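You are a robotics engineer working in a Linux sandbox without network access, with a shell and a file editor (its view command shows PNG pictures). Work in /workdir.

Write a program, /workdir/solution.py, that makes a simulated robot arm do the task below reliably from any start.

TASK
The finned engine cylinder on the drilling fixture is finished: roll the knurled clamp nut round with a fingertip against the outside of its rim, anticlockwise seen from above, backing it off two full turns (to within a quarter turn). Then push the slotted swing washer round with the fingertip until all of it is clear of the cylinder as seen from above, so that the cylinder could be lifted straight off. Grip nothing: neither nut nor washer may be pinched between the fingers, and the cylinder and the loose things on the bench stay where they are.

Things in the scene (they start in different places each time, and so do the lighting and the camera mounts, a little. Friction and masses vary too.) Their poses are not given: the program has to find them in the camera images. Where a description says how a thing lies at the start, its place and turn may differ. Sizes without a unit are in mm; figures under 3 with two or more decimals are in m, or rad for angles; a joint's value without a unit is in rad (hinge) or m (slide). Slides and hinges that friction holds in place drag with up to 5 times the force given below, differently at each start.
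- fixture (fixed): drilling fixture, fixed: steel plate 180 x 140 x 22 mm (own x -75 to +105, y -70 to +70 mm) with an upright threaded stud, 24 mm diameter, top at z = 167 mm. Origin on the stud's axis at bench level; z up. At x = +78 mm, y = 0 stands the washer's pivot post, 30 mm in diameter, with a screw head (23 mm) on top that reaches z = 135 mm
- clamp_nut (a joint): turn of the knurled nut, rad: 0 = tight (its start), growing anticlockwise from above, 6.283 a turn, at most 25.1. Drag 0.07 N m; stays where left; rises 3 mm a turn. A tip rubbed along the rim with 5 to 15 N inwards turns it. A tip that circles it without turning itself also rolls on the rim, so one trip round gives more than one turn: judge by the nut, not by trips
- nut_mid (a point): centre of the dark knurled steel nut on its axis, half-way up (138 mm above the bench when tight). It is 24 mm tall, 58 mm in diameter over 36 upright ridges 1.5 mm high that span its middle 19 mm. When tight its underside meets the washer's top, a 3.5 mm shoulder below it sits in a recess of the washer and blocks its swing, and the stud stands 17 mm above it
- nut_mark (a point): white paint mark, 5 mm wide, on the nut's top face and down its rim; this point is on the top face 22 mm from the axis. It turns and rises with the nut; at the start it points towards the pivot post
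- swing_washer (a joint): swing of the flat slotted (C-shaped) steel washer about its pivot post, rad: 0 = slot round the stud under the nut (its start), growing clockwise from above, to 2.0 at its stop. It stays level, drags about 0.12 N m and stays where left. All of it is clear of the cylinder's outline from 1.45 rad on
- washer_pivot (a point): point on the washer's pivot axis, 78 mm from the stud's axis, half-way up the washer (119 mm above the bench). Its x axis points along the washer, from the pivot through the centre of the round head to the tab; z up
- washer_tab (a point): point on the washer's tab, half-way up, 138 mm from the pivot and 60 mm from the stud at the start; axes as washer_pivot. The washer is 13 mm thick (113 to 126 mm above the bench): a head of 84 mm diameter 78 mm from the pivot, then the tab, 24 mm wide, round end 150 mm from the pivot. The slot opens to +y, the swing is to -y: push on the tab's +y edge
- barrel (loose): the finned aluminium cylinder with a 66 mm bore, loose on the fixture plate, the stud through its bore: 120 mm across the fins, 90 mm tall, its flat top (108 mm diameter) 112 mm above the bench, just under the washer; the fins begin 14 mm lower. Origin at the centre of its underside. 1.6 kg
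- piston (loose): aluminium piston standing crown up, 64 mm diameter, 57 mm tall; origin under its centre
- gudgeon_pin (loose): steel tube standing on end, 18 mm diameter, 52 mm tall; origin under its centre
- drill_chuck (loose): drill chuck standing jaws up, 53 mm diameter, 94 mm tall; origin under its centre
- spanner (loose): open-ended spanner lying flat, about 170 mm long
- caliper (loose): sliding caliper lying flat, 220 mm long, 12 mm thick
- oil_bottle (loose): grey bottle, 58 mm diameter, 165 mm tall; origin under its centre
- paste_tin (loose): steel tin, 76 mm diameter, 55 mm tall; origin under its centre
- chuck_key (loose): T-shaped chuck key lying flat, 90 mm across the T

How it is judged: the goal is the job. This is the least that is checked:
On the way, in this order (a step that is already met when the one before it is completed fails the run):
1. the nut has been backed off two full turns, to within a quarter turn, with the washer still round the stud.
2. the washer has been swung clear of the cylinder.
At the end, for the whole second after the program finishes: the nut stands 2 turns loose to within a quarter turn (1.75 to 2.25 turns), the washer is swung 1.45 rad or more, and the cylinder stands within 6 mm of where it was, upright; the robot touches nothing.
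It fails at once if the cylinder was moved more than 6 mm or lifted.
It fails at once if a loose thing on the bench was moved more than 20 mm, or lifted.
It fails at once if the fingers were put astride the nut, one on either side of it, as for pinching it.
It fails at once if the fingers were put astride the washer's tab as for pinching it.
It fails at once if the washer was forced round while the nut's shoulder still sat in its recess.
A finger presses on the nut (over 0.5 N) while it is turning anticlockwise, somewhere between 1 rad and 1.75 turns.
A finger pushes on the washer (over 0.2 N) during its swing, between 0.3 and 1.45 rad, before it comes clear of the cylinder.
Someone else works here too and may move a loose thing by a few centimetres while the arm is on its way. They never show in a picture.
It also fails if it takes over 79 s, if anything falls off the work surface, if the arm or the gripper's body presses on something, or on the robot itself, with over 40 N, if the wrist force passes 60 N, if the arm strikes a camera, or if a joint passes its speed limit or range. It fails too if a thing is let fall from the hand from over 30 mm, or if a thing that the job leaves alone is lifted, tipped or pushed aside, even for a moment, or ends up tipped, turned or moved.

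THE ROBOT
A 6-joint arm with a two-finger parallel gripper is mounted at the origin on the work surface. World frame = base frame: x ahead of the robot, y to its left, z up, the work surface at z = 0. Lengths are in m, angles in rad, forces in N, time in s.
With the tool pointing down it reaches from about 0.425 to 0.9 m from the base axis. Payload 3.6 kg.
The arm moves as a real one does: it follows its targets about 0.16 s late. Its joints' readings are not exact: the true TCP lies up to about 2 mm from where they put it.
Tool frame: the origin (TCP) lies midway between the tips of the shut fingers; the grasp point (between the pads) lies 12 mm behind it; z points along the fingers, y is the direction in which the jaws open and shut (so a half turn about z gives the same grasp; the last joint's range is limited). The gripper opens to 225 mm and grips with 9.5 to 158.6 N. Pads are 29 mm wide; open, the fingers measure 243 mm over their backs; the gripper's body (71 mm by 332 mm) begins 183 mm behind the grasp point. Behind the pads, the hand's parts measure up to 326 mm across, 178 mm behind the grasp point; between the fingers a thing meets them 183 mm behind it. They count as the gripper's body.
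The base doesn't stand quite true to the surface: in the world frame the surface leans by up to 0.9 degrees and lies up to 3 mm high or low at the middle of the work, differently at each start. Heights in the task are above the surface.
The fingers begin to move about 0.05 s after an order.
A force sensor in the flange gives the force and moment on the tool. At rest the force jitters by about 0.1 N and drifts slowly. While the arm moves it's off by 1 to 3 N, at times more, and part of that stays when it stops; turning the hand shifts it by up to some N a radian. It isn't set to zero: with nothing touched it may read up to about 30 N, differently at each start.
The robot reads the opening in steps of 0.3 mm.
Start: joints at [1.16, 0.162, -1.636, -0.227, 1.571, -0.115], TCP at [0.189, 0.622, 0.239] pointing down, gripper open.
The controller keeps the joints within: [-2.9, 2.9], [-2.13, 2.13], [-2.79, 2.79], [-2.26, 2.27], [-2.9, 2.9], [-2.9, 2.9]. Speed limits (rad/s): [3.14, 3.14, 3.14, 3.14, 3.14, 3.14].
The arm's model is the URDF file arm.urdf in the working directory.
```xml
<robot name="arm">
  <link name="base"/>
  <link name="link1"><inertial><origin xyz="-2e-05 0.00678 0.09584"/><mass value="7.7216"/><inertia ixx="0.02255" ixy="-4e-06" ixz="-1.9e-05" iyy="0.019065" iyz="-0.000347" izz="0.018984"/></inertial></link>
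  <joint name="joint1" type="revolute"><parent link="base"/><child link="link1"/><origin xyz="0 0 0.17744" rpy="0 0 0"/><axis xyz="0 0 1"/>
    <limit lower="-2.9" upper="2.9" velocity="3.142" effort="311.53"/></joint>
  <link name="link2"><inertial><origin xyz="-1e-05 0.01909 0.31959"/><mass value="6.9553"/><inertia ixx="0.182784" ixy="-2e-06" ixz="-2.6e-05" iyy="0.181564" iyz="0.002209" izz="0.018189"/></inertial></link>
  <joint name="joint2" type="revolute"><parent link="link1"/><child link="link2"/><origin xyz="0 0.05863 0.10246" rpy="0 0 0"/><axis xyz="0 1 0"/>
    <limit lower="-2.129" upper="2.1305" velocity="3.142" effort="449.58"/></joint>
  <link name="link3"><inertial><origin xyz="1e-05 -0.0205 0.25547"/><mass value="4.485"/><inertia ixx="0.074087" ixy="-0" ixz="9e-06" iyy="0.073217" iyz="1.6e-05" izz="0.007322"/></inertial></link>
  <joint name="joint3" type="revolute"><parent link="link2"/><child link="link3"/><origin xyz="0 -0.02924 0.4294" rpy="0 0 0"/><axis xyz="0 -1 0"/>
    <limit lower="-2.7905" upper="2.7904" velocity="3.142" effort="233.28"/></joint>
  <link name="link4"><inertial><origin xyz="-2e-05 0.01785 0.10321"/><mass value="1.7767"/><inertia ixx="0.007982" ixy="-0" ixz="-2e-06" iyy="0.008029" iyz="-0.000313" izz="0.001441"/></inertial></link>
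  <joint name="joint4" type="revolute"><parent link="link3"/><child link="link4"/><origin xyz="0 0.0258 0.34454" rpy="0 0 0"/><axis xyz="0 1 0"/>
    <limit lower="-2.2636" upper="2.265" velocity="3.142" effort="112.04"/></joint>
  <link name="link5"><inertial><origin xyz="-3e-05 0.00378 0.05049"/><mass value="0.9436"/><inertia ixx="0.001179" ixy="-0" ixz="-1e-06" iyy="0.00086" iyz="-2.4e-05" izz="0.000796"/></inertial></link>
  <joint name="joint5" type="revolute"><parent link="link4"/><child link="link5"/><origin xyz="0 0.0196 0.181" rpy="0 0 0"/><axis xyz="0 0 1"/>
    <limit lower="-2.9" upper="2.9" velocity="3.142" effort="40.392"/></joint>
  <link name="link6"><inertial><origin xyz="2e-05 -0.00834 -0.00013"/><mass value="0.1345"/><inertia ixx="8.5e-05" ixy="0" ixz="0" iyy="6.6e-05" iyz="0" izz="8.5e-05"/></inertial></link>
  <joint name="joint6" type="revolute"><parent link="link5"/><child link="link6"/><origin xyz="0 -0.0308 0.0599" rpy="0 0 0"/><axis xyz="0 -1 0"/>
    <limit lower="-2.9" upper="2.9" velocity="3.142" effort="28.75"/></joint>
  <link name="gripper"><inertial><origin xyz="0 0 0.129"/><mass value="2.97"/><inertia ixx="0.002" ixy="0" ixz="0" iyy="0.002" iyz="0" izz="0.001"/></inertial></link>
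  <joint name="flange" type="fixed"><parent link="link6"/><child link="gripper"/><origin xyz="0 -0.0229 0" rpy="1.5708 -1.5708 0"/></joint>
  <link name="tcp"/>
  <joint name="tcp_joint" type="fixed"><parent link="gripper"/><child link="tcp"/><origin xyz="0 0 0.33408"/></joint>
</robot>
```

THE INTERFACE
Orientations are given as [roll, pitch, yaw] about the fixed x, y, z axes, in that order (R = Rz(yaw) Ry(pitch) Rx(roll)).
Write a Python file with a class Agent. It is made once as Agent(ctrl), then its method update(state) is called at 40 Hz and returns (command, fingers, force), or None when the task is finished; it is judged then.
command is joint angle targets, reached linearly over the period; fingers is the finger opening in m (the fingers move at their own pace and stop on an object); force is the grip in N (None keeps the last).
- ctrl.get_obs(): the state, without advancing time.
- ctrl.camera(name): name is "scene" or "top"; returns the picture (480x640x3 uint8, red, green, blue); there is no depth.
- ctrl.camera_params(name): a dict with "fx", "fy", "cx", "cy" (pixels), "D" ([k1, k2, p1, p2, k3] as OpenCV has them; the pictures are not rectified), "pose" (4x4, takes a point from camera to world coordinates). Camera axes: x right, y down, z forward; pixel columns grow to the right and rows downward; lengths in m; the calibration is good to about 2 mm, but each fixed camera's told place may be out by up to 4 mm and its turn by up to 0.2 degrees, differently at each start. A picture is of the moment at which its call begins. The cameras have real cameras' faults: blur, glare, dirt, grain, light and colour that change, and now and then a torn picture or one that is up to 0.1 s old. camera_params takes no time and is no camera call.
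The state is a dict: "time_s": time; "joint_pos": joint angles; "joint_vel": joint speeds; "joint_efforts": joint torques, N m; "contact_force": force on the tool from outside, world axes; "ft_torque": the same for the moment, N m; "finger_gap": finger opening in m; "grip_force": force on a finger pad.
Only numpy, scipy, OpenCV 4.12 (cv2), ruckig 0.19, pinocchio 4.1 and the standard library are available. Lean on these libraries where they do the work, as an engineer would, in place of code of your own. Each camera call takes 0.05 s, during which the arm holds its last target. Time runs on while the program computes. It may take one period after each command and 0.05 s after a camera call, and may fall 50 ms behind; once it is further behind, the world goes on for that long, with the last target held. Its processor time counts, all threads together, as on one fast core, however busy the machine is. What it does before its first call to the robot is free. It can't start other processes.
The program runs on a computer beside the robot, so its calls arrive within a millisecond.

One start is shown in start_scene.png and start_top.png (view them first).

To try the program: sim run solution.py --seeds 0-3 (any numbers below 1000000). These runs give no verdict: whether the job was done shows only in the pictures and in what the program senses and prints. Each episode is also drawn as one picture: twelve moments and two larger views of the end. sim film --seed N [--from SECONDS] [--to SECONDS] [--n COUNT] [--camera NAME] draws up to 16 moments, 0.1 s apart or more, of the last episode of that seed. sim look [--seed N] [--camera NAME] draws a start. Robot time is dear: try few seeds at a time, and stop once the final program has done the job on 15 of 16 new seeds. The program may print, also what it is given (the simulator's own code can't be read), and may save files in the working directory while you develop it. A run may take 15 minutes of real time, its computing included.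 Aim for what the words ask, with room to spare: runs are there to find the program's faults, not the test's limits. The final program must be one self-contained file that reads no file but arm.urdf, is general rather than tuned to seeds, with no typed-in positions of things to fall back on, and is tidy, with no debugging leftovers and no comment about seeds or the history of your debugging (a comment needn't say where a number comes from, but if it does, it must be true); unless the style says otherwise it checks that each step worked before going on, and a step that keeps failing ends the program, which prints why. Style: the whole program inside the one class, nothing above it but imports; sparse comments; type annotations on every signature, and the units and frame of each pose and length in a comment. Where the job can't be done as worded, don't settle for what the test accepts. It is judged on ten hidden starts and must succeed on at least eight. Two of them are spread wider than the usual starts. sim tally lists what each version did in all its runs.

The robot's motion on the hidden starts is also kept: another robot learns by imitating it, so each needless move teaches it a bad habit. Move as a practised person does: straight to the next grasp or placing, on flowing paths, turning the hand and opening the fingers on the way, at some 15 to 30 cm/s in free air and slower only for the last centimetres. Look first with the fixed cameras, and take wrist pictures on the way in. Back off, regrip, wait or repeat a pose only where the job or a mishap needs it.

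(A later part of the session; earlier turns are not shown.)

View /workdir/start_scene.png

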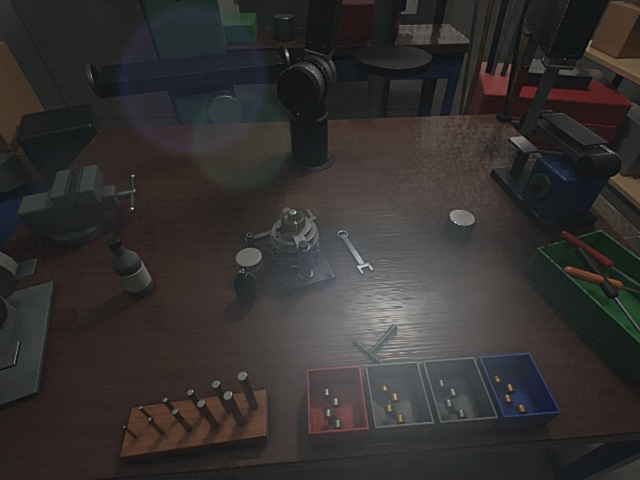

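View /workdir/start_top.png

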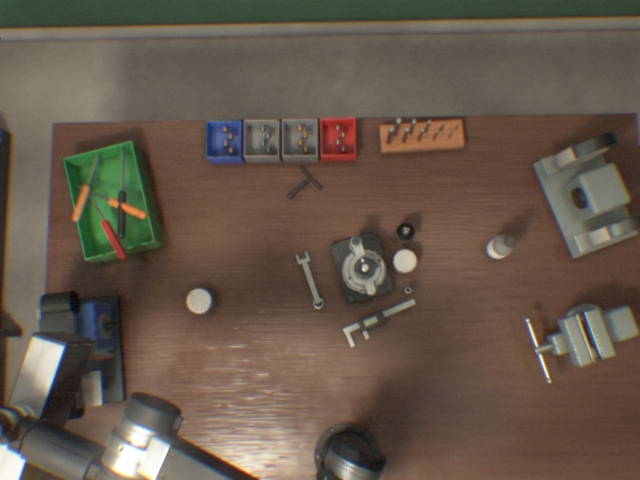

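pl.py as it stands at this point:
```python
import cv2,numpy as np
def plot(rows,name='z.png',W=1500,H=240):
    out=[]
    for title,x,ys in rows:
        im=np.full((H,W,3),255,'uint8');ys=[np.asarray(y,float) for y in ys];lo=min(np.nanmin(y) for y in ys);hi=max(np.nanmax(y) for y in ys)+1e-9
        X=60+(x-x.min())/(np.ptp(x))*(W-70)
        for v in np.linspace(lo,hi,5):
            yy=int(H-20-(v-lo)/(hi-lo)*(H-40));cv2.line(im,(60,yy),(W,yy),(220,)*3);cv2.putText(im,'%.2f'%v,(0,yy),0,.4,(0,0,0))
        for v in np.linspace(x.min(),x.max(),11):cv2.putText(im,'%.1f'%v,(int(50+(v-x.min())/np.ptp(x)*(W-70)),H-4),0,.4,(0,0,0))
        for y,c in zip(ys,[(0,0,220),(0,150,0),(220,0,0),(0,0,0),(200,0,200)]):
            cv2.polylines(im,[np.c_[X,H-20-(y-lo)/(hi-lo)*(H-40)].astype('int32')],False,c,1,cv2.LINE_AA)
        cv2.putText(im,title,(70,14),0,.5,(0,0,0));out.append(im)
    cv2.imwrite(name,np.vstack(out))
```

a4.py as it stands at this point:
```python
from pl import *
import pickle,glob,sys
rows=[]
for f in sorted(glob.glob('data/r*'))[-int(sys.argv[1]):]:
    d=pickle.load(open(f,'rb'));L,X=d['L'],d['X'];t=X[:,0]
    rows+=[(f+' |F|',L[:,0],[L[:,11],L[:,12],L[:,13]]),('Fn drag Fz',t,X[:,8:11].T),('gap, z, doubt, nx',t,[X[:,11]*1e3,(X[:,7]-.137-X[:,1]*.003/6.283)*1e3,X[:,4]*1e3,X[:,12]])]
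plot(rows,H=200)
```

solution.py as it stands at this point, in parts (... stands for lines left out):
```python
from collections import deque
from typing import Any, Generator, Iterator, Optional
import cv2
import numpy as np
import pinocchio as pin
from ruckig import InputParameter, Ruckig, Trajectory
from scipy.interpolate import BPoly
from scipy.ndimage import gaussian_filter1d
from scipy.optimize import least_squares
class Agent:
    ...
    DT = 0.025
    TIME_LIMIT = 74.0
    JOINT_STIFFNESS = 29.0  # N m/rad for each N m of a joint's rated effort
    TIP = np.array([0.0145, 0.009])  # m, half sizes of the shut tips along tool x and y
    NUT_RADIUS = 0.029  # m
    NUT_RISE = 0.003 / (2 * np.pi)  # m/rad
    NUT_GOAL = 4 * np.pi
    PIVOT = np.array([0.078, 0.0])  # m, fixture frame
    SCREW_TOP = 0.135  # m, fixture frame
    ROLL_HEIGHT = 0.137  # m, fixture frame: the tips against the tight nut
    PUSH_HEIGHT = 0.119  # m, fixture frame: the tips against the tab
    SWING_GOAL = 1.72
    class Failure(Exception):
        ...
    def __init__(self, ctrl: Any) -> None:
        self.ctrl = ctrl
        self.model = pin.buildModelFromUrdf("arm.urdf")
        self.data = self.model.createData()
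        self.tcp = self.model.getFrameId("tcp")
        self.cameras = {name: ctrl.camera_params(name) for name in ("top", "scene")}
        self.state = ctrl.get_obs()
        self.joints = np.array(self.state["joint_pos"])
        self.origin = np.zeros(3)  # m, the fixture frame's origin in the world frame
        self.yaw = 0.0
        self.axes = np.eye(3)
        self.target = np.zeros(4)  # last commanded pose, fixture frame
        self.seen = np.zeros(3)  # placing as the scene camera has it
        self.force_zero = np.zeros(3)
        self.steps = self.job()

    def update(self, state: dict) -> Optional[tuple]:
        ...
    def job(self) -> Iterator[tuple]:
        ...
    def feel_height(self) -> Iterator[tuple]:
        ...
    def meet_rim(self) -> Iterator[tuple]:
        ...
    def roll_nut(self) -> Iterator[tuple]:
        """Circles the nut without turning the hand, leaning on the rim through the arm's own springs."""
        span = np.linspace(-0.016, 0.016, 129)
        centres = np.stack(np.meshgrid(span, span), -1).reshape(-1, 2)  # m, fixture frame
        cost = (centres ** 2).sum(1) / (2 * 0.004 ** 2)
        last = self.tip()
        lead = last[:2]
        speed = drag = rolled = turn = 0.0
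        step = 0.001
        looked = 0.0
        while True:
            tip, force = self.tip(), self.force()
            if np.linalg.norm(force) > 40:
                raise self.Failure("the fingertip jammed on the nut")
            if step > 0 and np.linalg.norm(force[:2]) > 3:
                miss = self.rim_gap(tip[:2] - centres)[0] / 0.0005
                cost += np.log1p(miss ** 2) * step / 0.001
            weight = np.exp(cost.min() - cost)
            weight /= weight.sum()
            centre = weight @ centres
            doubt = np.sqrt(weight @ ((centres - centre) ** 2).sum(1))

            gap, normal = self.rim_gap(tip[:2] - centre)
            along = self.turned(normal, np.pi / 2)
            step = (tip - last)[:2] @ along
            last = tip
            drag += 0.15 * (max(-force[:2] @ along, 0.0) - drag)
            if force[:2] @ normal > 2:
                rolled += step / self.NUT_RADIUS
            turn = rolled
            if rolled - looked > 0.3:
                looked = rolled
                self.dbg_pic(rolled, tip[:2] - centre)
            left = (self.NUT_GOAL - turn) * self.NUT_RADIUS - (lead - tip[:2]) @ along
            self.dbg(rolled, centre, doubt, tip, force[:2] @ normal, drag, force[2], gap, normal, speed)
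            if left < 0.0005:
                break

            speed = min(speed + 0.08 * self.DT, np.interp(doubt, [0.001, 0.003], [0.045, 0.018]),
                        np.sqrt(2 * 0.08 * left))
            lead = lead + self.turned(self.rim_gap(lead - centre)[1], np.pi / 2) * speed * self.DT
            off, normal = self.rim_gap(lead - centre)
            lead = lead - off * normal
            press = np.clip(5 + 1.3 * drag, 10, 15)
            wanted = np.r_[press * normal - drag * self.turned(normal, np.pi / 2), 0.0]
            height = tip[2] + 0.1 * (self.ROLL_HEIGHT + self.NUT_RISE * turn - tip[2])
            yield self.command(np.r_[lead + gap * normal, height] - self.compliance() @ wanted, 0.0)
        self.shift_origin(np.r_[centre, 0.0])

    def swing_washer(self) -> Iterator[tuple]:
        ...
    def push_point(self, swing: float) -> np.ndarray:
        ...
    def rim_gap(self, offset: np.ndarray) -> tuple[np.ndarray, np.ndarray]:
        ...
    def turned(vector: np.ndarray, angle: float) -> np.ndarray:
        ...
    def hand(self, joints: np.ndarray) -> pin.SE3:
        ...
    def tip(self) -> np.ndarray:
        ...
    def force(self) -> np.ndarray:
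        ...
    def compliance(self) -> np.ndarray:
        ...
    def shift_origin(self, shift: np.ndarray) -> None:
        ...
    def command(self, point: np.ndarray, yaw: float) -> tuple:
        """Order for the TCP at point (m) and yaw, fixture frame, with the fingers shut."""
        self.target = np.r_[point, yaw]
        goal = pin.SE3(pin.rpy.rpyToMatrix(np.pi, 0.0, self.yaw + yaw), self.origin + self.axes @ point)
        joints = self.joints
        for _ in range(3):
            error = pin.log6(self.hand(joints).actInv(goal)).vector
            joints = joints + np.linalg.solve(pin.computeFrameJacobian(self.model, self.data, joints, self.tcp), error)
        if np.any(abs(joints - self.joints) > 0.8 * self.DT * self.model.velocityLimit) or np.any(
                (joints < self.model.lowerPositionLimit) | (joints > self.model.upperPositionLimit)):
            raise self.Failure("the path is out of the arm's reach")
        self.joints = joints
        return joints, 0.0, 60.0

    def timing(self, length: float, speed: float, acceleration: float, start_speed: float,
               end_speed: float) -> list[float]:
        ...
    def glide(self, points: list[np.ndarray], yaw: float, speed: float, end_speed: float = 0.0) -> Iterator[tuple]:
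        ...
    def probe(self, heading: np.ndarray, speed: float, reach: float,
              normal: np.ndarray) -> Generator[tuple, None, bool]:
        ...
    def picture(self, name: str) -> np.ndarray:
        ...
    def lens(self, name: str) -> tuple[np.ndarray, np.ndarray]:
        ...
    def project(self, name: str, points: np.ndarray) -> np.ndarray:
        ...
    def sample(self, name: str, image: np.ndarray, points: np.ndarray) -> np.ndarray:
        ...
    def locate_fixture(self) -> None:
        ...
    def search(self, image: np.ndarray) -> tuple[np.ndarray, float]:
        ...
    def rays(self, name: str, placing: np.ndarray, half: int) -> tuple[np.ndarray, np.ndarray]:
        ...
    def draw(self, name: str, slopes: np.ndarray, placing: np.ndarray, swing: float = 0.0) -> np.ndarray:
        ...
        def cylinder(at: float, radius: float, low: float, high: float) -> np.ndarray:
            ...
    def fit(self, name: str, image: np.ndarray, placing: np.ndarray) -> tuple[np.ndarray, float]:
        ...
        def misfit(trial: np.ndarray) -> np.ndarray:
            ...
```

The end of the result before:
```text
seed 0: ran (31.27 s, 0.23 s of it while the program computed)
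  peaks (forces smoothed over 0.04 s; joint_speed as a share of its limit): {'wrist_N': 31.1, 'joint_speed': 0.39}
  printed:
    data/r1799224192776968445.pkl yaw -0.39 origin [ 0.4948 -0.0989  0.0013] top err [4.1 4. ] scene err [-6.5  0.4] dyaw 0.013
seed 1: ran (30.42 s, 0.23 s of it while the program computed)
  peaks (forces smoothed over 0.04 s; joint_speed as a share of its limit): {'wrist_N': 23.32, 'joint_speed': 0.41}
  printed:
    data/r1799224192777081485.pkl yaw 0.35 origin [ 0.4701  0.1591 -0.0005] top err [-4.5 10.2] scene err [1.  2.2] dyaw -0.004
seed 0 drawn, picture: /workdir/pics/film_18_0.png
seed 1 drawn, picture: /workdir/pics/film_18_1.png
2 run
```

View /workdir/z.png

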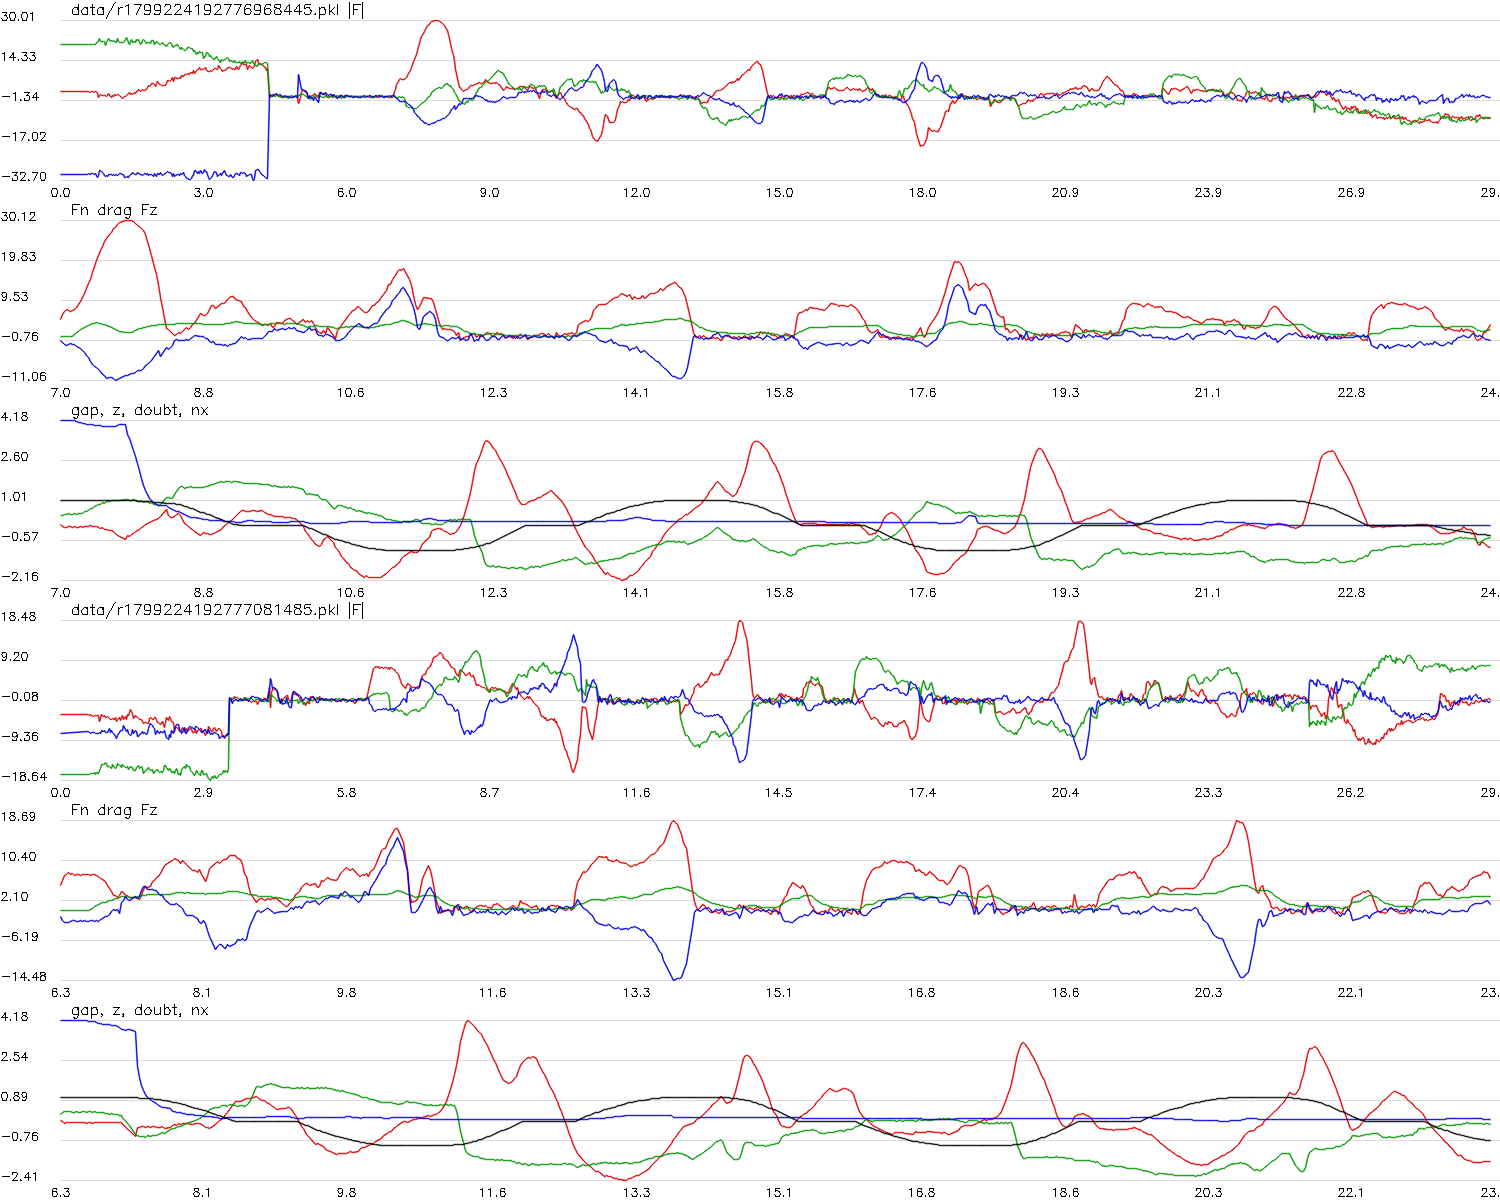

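```bash
cd /workdir; cat > w2.py <<'E'

import pickle,time
Sol=Agent
class Agent(Sol):
    def job(s):
        s.log=[];s.target=np.r_[s.tip(),1.275]
        yield from s.glide([s.target[:3],np.array([.55,0,.25])],0,.3)
        for v in(.045,.02):
            a=0
            for i in range(160):
                a+=v*min(i/15,1,(160-i)/15)/.04*s.DT
                if i==0:c=s.target[:3]-[.04,0,0]
                if i%30==29:s.ctrl.camera('scene')
                yield s.command(c+.04*np.array([np.cos(a),np.sin(a),0]),0)
        for d in([.002,.002,0],[0,0,.002]):
            p=s.target[:3]+d
            for i in range(20):yield s.command(p,0)
        pickle.dump(np.array(s.log),open('data/j%d.pkl'%time.time_ns(),'wb'))
    def update(s,st):
        r=super().update(st);s.log.append(np.r_[st['time_s'],s.ctrl.get_obs()['time_s'],s.joints,st['joint_pos']]);return r
E
cat solution.py w2.py > dbg.py; sim run dbg.py --seeds 0-2; cat > a5.py <<'E'
from pl import *
import pickle,glob
from scipy.signal import lfilter
from scipy.optimize import least_squares
np.set_printoptions(suppress=True,precision=4,linewidth=150)
for f in sorted(glob.glob('data/j*')):
    L=pickle.load(open(f,'rb'));t=L[:,0];T=np.arange(0,t[-1],.001);rows=[]
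    for j in range(6):
        u=np.interp(T,np.c_[L[:,1],L[:,1]+.0249].ravel(),np.c_[np.r_[L[0,2+j],L[:-1,2+j]],L[:,2+j]].ravel())
        def mod(p):
            y=u-u[0];a=np.exp(-.001/p[1]);y=lfilter([1-a],[1,-a],y);return np.interp(t-p[0],T,y)+u[0]
        r=least_squares(lambda p:(mod(p)-L[:,8+j])[t>4],[.08,.06],x_scale=.01);print(j,r.x,r.x.sum().round(4),'rms mrad',(r.fun.std()*1e3).round(3),np.ptp(u[4000:]).round(3))
        m=t>4;rows.append(('j%d'%j,t[m],[(L[:,2+j]-L[:,8+j])[m]*1e3,(mod(r.x)-L[:,8+j])[m]*1e4]))
plot(rows,H=190)
E
python3 a5.py
```

View /workdir/z.png

```text
seed 0: ran (14.12 s)
  peaks (forces smoothed over 0.04 s; joint_speed as a share of its limit): {'wrist_N': 1.78, 'joint_speed': 0.2}
seed 1: ran (14.12 s)
  peaks (forces smoothed over 0.04 s; joint_speed as a share of its limit): {'wrist_N': 1.65, 'joint_speed': 0.2}
seed 2: ran (14.12 s)
  peaks (forces smoothed over 0.04 s; joint_speed as a share of its limit): {'wrist_N': 1.78, 'joint_speed': 0.2}
seed 0 drawn, picture: /workdir/pics/film_21_0.png
seed 1 drawn, picture: /workdir/pics/film_21_1.png
seed 2 drawn, picture: /workdir/pics/film_21_2.png
3 run
0 [0.1006 0.0568] 0.1573 rms mrad 1.24 0.152
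1 [0.1036 0.0527] 0.1563 rms mrad 1.547 0.273
2 [0.1239 0.0413] 0.1652 rms mrad 1.722 0.195
3 [0.1148 0.0752] 0.19 rms mrad 1.305 0.081
4 [0.08 0.06] 0.14 rms mrad 0.023 0.0
5 [0.1099 0.0533] 0.1632 rms mrad 1.645 0.152
0 [0.1006 0.0568] 0.1573 rms mrad 1.237 0.152
1 [0.1035 0.0528] 0.1563 rms mrad 1.545 0.273
2 [0.1246 0.0406] 0.1652 rms mrad 1.723 0.195
3 [0.1154 0.0746] 0.19 rms mrad 1.305 0.081
4 [0.08 0.06] 0.14 rms mrad 0.023 0.0
5 [0.1096 0.0536] 0.1632 rms mrad 1.645 0.152
0 [0.1004 0.0569] 0.1573 rms mrad 1.237 0.152
1 [0.1035 0.0527] 0.1562 rms mrad 1.541 0.273
2 [0.1245 0.0408] 0.1653 rms mrad 1.724 0.195
3 [0.1154 0.0746] 0.19 rms mrad 1.305 0.081
4 [0.08 0.06] 0.14 rms mrad 0.022 0.0
5 [0.11   0.0531] 0.1631 rms mrad 1.643 0.152
```

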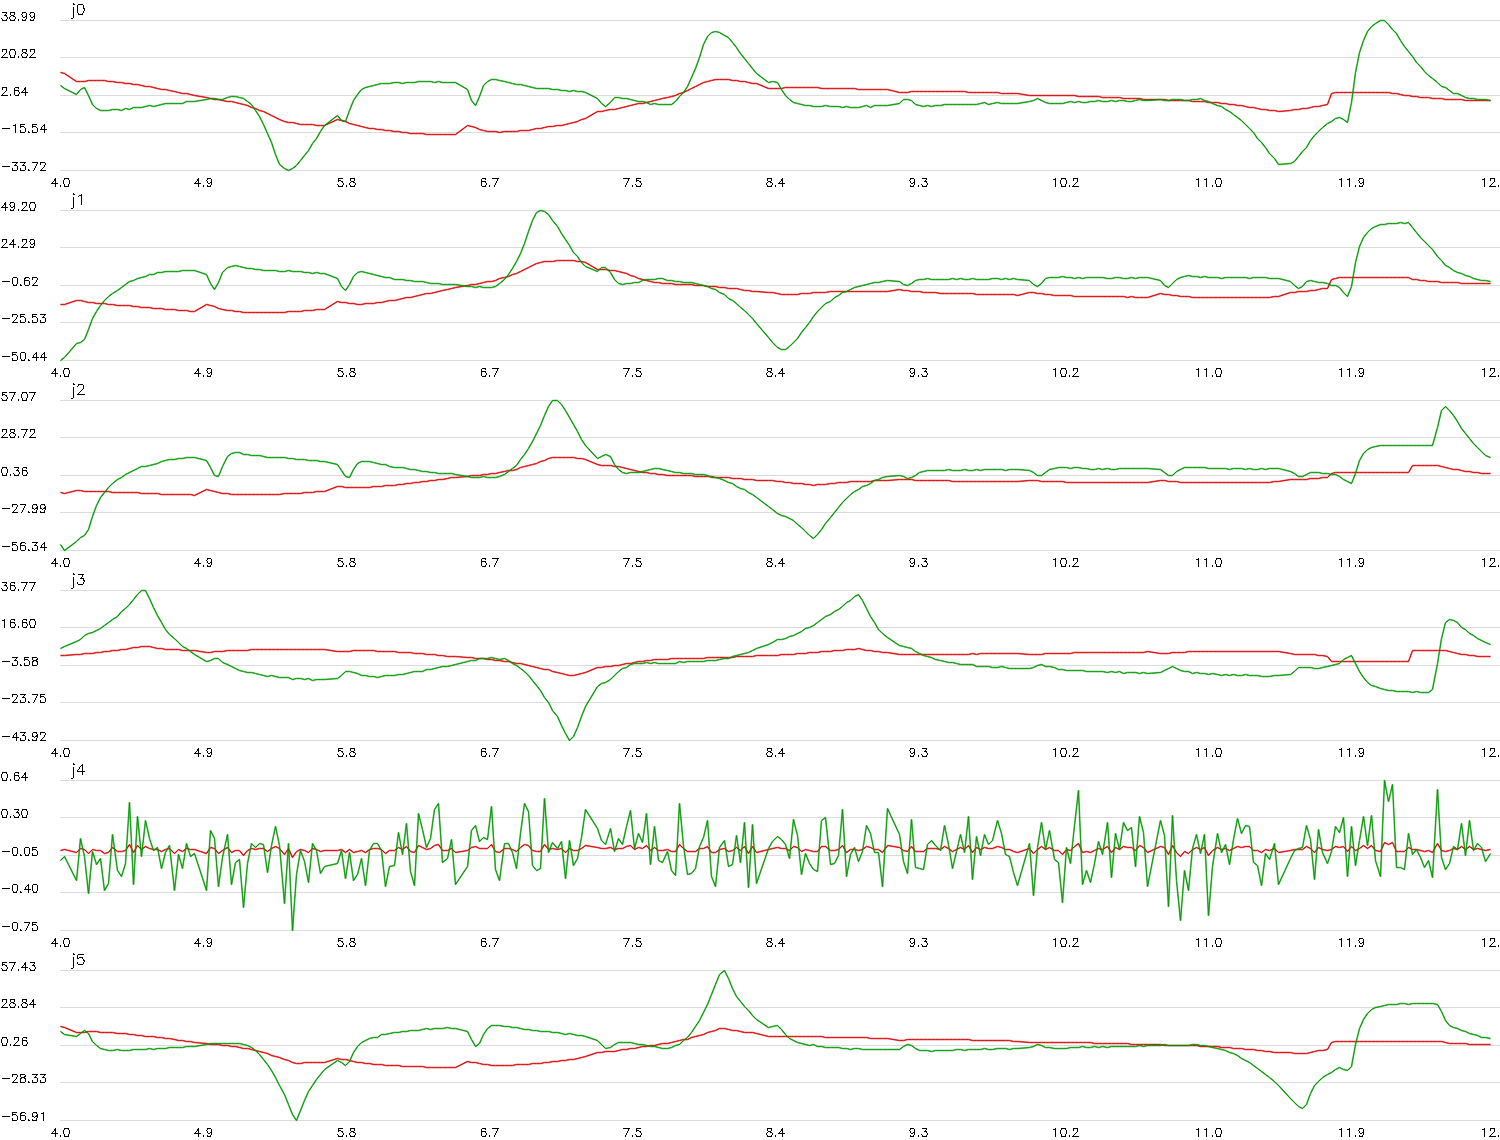

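```bash
cd /workdir; cat > a6.py <<'E'
from pl import *
import pickle,glob
from scipy.signal import lfilter
from scipy.optimize import least_squares
np.set_printoptions(suppress=True,precision=4,linewidth=150)
f=sorted(glob.glob('data/j*'))[0]
L=pickle.load(open(f,'rb'));t=L[:,0];h=.0025;T=np.arange(0,t[-1],h);rows=[]
def stick(y,b,Ti):
    q=y[0];I=0;o=[]
    for v in y.tolist():
        w=v-q+I
        if w>b:q+=w-b
        elif w<-b:q+=w+b
        I+=(v-q)*h/Ti;o.append(q)
    return np.array(o)
def lag(y,tau):
    a=np.exp(-h/tau);return lfilter([1-a],[1,-a],y-y[0])+y[0]
for j in(0,1,2,3,5):
    u=np.interp(T,np.c_[L[:,1],L[:,1]+.0249].ravel(),np.c_[np.r_[L[0,2+j],L[:-1,2+j]],L[:,2+j]].ravel())
    def mod(p):return np.interp(t-p[0],T,lag(stick(lag(u,p[1]),p[2]*1e-3,p[3]),p[4]))
    best=min((least_squares(lambda p:(mod(p)-L[:,8+j])[t>3.3]*1e3,x0,x_scale=[.01,.01,.3,.05,.01],bounds=([0,1e-3,0,.02,1e-3],[.3,.3,20,3,.3]),diff_step=1e-3) for x0 in([.08,.06,3,.2,.01],[.08,.01,3,.2,.06])),key=lambda r:r.cost)
    print(j,best.x,best.fun.std().round(3));rows.append(('j%d'%j,t,[(mod(best.x)-L[:,8+j])*1e3]))
plot(rows,H=190)
print(np.c_[t,(L[:,2:8]-L[-42,2:8])*1e3,(L[:,8:]-L[-42,2:8])*1e3][-44:,[0,1,7,2,8,3,9]].round(2))
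E
python3 a6.py
```

View /workdir/z.png

```text
0 [0.017  0.0726 4.1322 0.2007 0.0596] 0.138
1 [0.0195 0.0871 5.7845 0.1893 0.0437] 0.193
2 [0.013  0.0947 7.0062 0.1826 0.0436] 0.168
3 [0.0574 0.092  5.1139 0.2043 0.001 ] 0.041
5 [0.0559 0.0873 5.1254 0.2257 0.0071] 0.089
[[11.72  0.15  3.27  0.43  4.48  0.24  2.5 ]
 [11.75  0.06  2.84  0.17  3.83  0.1   2.14]
 [11.78  0.    2.42  0.    3.17  0.    1.75]
 [11.8  -0.03  2.06 -0.09  2.58 -0.05  1.41]
 [11.82  5.26  1.7   5.31  2.03  2.96  1.12]
 [11.85  5.26  1.39  5.31  1.55  2.96  0.9 ]
 [11.88  5.26  1.21  5.31  1.2   2.96  0.67]
 [11.9   5.26  1.19  5.31  1.21  2.96  0.69]
 [11.92  5.26  1.19  5.31  1.26  2.96  0.68]
 [11.95  5.26  1.23  5.31  1.22  2.96  0.68]
 [11.98  5.26  1.23  5.31  1.24  2.96  0.69]
 [12.    5.26  1.2   5.31  1.29  2.96  0.67]
 [12.02  5.26  1.18  5.31  1.2   2.96  0.72]
 [12.05  5.26  1.23  5.31  1.22  2.96  0.73]
 [12.08  5.26  1.17  5.31  1.22  2.96  0.7 ]
 [12.1   5.26  1.22  5.31  1.2   2.96  0.7 ]
 [12.12  5.26  1.2   5.31  1.23  2.96  0.72]
 [12.15  5.26  1.26  5.31  1.18  2.96  0.68]
 [12.18  5.26  1.51  5.31  1.21  2.96  0.68]
 [12.2   5.26  1.69  5.31  1.23  2.96  0.64]
 [12.22  5.26  2.04  5.31  1.19  2.96  0.68]
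 [12.25  5.26  2.27  5.31  1.24  2.96  0.71]
 [12.28  5.26  2.63  5.31  1.22  2.96  0.69]
 [12.3   5.26  2.88  5.31  1.27  2.96  0.68]
 [12.32  5.26  3.09  4.65  1.49  8.44  0.65]
 [12.35  5.26  3.45  4.65  1.89  8.44  0.69]
 [12.38  5.26  3.66  4.65  2.25  8.44  0.66]
 [12.4   5.26  3.86  4.65  2.48  8.44  0.7 ]
 [12.42  5.26  4.04  4.65  2.71  8.44  0.67]
 [12.45  5.26  4.24  4.65  2.93  8.44  0.67]
 [12.48  5.26  4.41  4.65  3.1   8.44  0.81]
 [12.5   5.26  4.56  4.65  3.31  8.44  1.35]
 [12.52  5.26  4.63  4.65  3.49  8.44  2.08]
 [12.55  5.26  4.78  4.65  3.59  8.44  2.88]
 [12.58  5.26  4.85  4.65  3.77  8.44  3.59]
 [12.6   5.26  4.91  4.65  3.88  8.44  4.28]
 [12.62  5.26  5.03  4.65  4.01  8.44  4.78]
 [12.65  5.26  5.05  4.65  4.09  8.44  5.27]
 [12.68  5.26  5.12  4.65  4.16  8.44  5.66]
 [12.7   5.26  5.18  4.65  4.28  8.44  6.03]
 [12.72  5.26  5.18  4.65  4.34  8.44  6.35]
 [12.75  5.26  5.26  4.65  4.4   8.44  6.62]
 [12.78  5.26  5.26  4.65  4.46  8.44  6.9 ]
 [12.8   5.26  5.22  4.65  4.49  8.44  7.12]]
```

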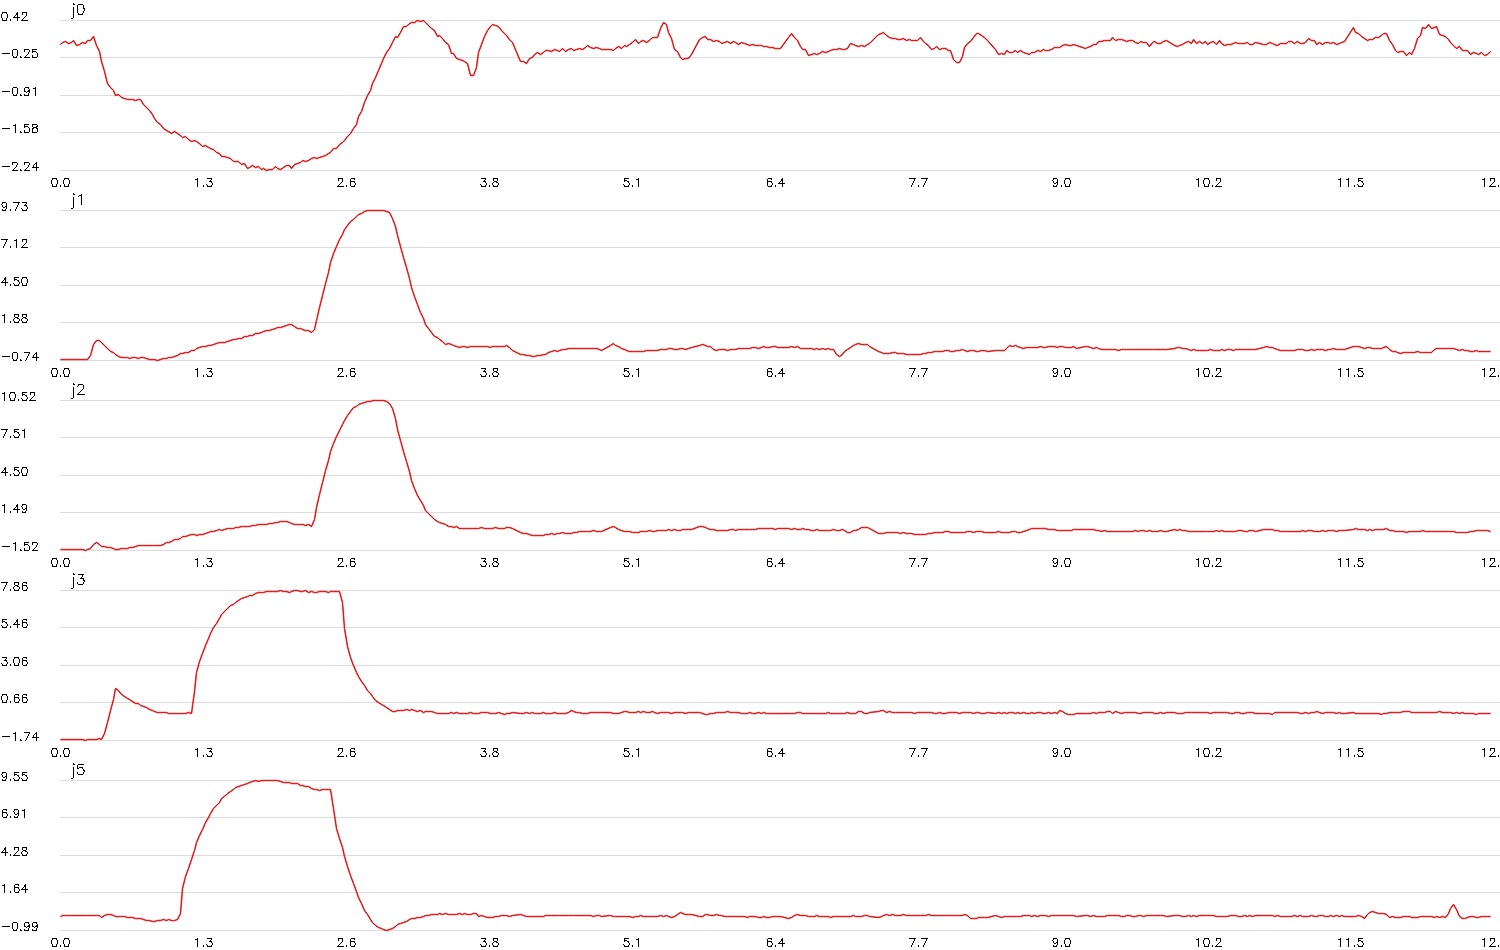

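```bash
cd /workdir; cat > a7.py <<'E'
exec(open('a6.py').read().split('for j in')[0])
from scipy.signal import bilinear
for j in(0,1,2,3,5):
    u=np.interp(T,np.c_[L[:,1],L[:,1]+.0249].ravel(),np.c_[np.r_[L[0,2+j],L[:-1,2+j]],L[:,2+j]].ravel())
    def mod(p):
        y=stick(lag(u,p[1]),p[2]*1e-3,p[3]);b,a=bilinear([1],[p[4]**2,p[5],1],1/h);return np.interp(t-p[0],T,lfilter(b,a,y-y[0])+y[0])
    best=min((least_squares(lambda p:(mod(p)-L[:,8+j])[t>4.2]*1e3,x0,x_scale=[.01,.01,.3,.05,.01,.01],bounds=([0,1e-3,0,.02,1e-3,1e-3],[.3,.3,20,3,.3,.3]),diff_step=1e-3) for x0 in([.055,.09,5,.2,.01,.01],[.02,.09,5,.2,.03,.04])),key=lambda r:r.cost)
    print(j,best.x,best.fun.std().round(3));rows.append(('j%d'%j,t,[(mod(best.x)-L[:,8+j])*1e3,np.gradient(L[:,8+j],t)*10]))
plot(rows,H=190)
E
python3 a7.py
```

View /workdir/z.png

```text
0 [0.     0.0698 4.2062 0.1955 0.0359 0.0783] 0.112
1 [0.     0.0856 5.4481 0.1982 0.0425 0.0633] 0.132
2 [0.     0.0854 6.6717 0.1917 0.0411 0.0641] 0.085
3 [0.0253 0.0932 4.9049 0.2124 0.029  0.031 ] 0.033
5 [0.0375 0.0921 5.0885 0.2261 0.0174 0.0197] 0.082
```

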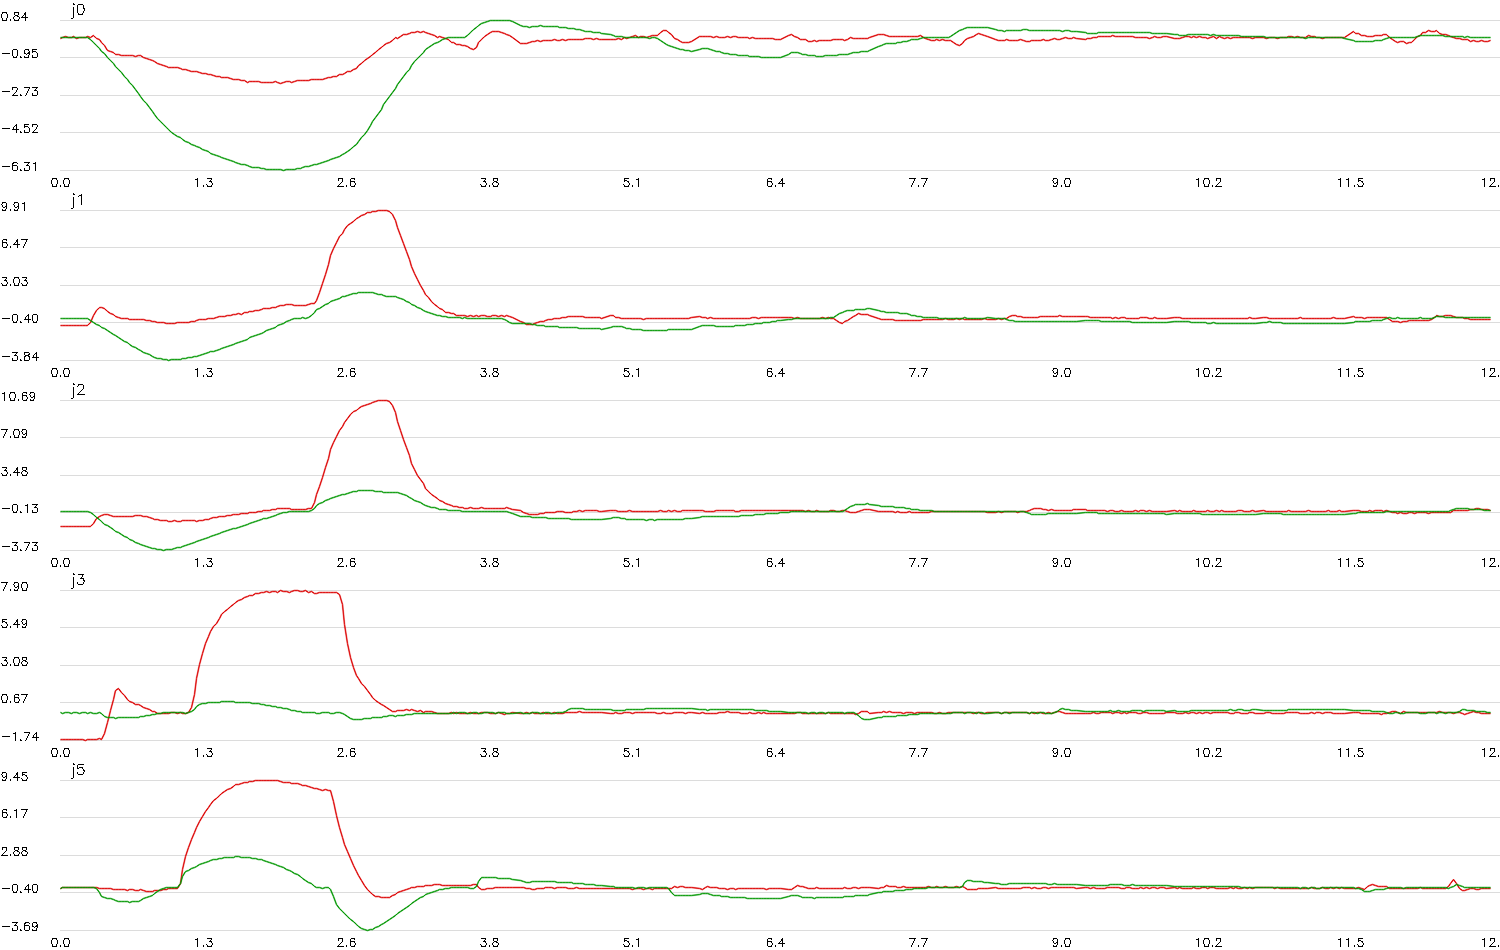

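```bash
cd /workdir; python3 - <<'E'
s=open('solution.py').read()
s=s.replace('''    TIP = np''','''    PLAY = np.array([4.2, 5.4, 6.6, 4.9, 5.0, 5.0]) * 1e-3  # rad, half a joint's lost motion on reversing
    PLAY_RECOVERY = 0.2  # s, in which the arm makes up lost motion by itself
    LEAD=1.;HYST=1e-4;VMAX=.045;VMIN=.018;ZG=.1;GG=1.
    TIP = np''')
s=s.replace('''        self.origin = np.zeros(3)''','''        self.trail = self.joints.copy()
        self.sense = np.zeros(6)
        self.made_up = np.zeros(6)
        self.felt = np.zeros(6)
        self.origin = np.zeros(3)''')
s=s.replace('''        return joints, 0.0, 60.0
''','''        return joints + self.take_up(), 0.0, 60.0

    def take_up(self) -> np.ndarray:
        """Extra joint angles (rad) that carry a reversing joint through its lost motion."""
        trail = np.clip(self.trail, self.joints - self.HYST, self.joints + self.HYST)
        self.sense = np.where(trail != self.trail, np.sign(trail - self.trail), self.sense)
        self.trail = trail
        extra = self.sense * self.PLAY - self.made_up
        self.made_up += extra * self.DT / self.PLAY_RECOVERY
        extra += self.LEAD * (extra - self.felt)
        self.felt += (extra - self.felt) * (1 - np.exp(-self.DT / 0.09))
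        return extra
''')
s=s.replace("[0.045, 0.018]","[self.VMAX, self.VMIN]").replace("tip[2] + 0.1 *","tip[2] + self.ZG *").replace("lead + gap * normal","lead + self.GG * gap * normal")
open('solution.py','w').write(s)
E
cat > osim.py <<'E'
import numpy as np,pinocchio as pin,importlib,sys
from pl import plot
import solution
class Ctl:
    def __init__(s,q):s.q=q;s.hold=0
    def camera_params(s,n):return {}
    def get_obs(s):return dict(joint_pos=s.q,time_s=0,contact_force=np.zeros(3))
def run(seed,drag=3,mu=1.,bs=1.,**kw):
    rng=np.random.default_rng(seed)
    class A(solution.Agent):
        def job(s):
            for i in range(10):yield s.command(s.target[:3]-[.0002,0,.0002],0)
            yield from s.meet_rim();yield from s.roll_nut()
        def dbg(s,*a):X.append(np.hstack((s.state['time_s'],)+a))
        def dbg_pic(s,*a):s.ctrl.hold=2
        def nut_turn(s,rolled,*a):return rolled
    for k,v in kw.items():setattr(A,k,v)
    X=[];c=Ctl(np.array([0,0,-2.1,-.6,1.57,0]));a=A(c);a.yaw=rng.uniform(-.4,.4);a.axes=R=pin.rpy.rpyToMatrix(0,0,a.yaw);a.origin=np.array([rng.uniform(.46,.62),rng.uniform(-.15,.15),0])
    O=a.origin+np.r_[rng.uniform(-.006,.006,2),0];a.target=np.array([.08,0,.137,0]);T=pin.SE3(pin.rpy.rpyToMatrix(np.pi,0,a.yaw),a.origin+R@a.target[:3]);q=c.q
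    for i in range(30):q=q+.5*np.linalg.solve(pin.computeFrameJacobian(a.model,a.data,q,a.tcp),pin.log6(a.hand(q).actInv(T)).vector)
    a.joints=q.copy();a.trail=q.copy();u=q.copy();y=q.copy();st=q.copy();I=0*q;w=q.copy();wd=0*q;b=np.array([4.2,5.4,6.7,4.9,5,5.1])*1e-3*bs;h=.005
    K=29*a.model.effortLimit;F=np.zeros(3);pt=None;th=0;t=0;qm=q.copy();TH=[]
    while 1:
        r=a.update(dict(joint_pos=qm+rng.normal(0,2.3e-5,6),time_s=t,contact_force=R@F+rng.normal(0,.4,3)))
        if r is None:break
        us=[u]*5*c.hold+[u+(r[0]-u)*(i+1)/5 for i in range(5)];c.hold=0
        J=R.T@pin.computeFrameJacobian(a.model,a.data,w,a.tcp,pin.LOCAL_WORLD_ALIGNED)[:3];D=J/K@J.T+np.eye(3)/5e4
        for u in us:
            t+=h;y+=(u-y)*(1-np.exp(-h/.088));e=y-st+I;st+=e-np.clip(e,-b,b);I+=(y-st)*h/.2;wd+=h*((st-w)-.062*wd)/.04**2;w=w+h*wd
            p=(a.hand(w).translation-O)@R
            if pt is None:pt=p
            g,n=a.rim_gap(pt[:2]);B=np.array([[n[0],n[1],0],[-n[1],n[0],0],[0,0,1]]);Db=B@D@B.T;d=B@(p-pt);d[0]+=g+.0004*abs(2*n[0]*n[1])**.5;f=B@F
            for it in range(12):
                f[0]=max(0,f[0]-(d[0]+Db[0]@f)/Db[0,0]);e=(d+Db@f)/2e-4;f[1]=np.clip(f[1]-e[1],-drag,drag);f[2]-=e[2];m=np.hypot(f[1],f[2])
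                if m>mu*f[0]:f[1:]*=mu*f[0]/m
            F=B.T@f;pn=p+D@F
            if abs(f[1])>.97*drag:dth=B[1]@(pn-pt)/.029;th+=dth
            else:dth=0
            pt=pn+[0,0,dth*.003/6.283]
        qm=w+J.T@F/K;TH.append(np.linalg.norm(F))
    X=np.array(X);return X,th,max(TH)
def ev(n=4,**kw):
    Rr=[run(i,**kw) for i in range(n)];Fn=np.hstack([r[0][20:,8] for r in Rr])
    print(kw,'Fn %.1f+-%.1f lost %.3f max %.1f T %.1f'%(Fn.mean(),Fn.std(),(Fn<4).mean(),max(r[2] for r in Rr),np.mean([np.ptp(r[0][:,0]) for r in Rr])),np.round([r[1]/6.283 for r in Rr],2),flush=True);return Rr
def show(X):
    t=X[:,0];return [('Fn drag Fz',t,X[:,8:11].T),('gap, z, doubt, nx',t,[X[:,11]*1e3,(X[:,7]-.137-X[:,1]*.003/6.283)*1e3,X[:,4]*1e3,X[:,12]])]
if __name__=='__main__':
    rows=show(ev(PLAY=np.zeros(6))[0][0])
    ev(LEAD=0);rows+=show(ev()[0][0]);ev(LEAD=2);rows+=show(ev(VMAX=.03)[0][0]);ev(GG=.7);ev(HYST=3e-4);ev(HYST=5e-5)
    plot(rows,H=200)
E
OMP_NUM_THREADS=1 python3 osim.py
```

View /workdir/z.png

```text
Stopped: the fingertip jammed on the nut
Stopped: the fingertip jammed on the nut
{'PLAY': array([0., 0., 0., 0., 0., 0.])} Fn 7.6+-5.2 lost 0.271 max 40.8 T 6.9 [1.88 1.93 0.02 0.01]
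{'LEAD': 0} Fn 12.4+-4.0 lost 0.010 max 38.4 T 11.0 [2.   2.   2.   1.99]
Stopped: the fingertip jammed on the nut
Stopped: the fingertip jammed on the nut
Stopped: the fingertip jammed on the nut
{} Fn 12.4+-4.1 lost 0.014 max 46.8 T 6.4 [2.   0.67 0.13 1.62]
Stopped: the fingertip jammed on the nut
Stopped: the fingertip jammed on the nut
Stopped: the fingertip jammed on the nut
{'LEAD': 2} Fn 12.2+-4.4 lost 0.021 max 54.7 T 6.3 [1.99 0.66 0.12 1.6 ]
Stopped: the fingertip jammed on the nut
{'VMAX': 0.03} Fn 11.3+-3.6 lost 0.007 max 40.2 T 11.5 [2.   1.99 0.13 1.99]
Stopped: the fingertip jammed on the nut
{'GG': 0.7} Fn 11.4+-4.2 lost 0.011 max 50.0 T 9.3 [2.   0.67 2.   1.98]
Stopped: the fingertip jammed on the nut
{'HYST': 0.0003} Fn 12.5+-3.8 lost 0.004 max 41.2 T 9.6 [2.   2.   2.   0.87]
{'HYST': 5e-05} Fn 12.5+-4.4 lost 0.012 max 34.8 T 11.1 [2. 2. 2. 2.]
```

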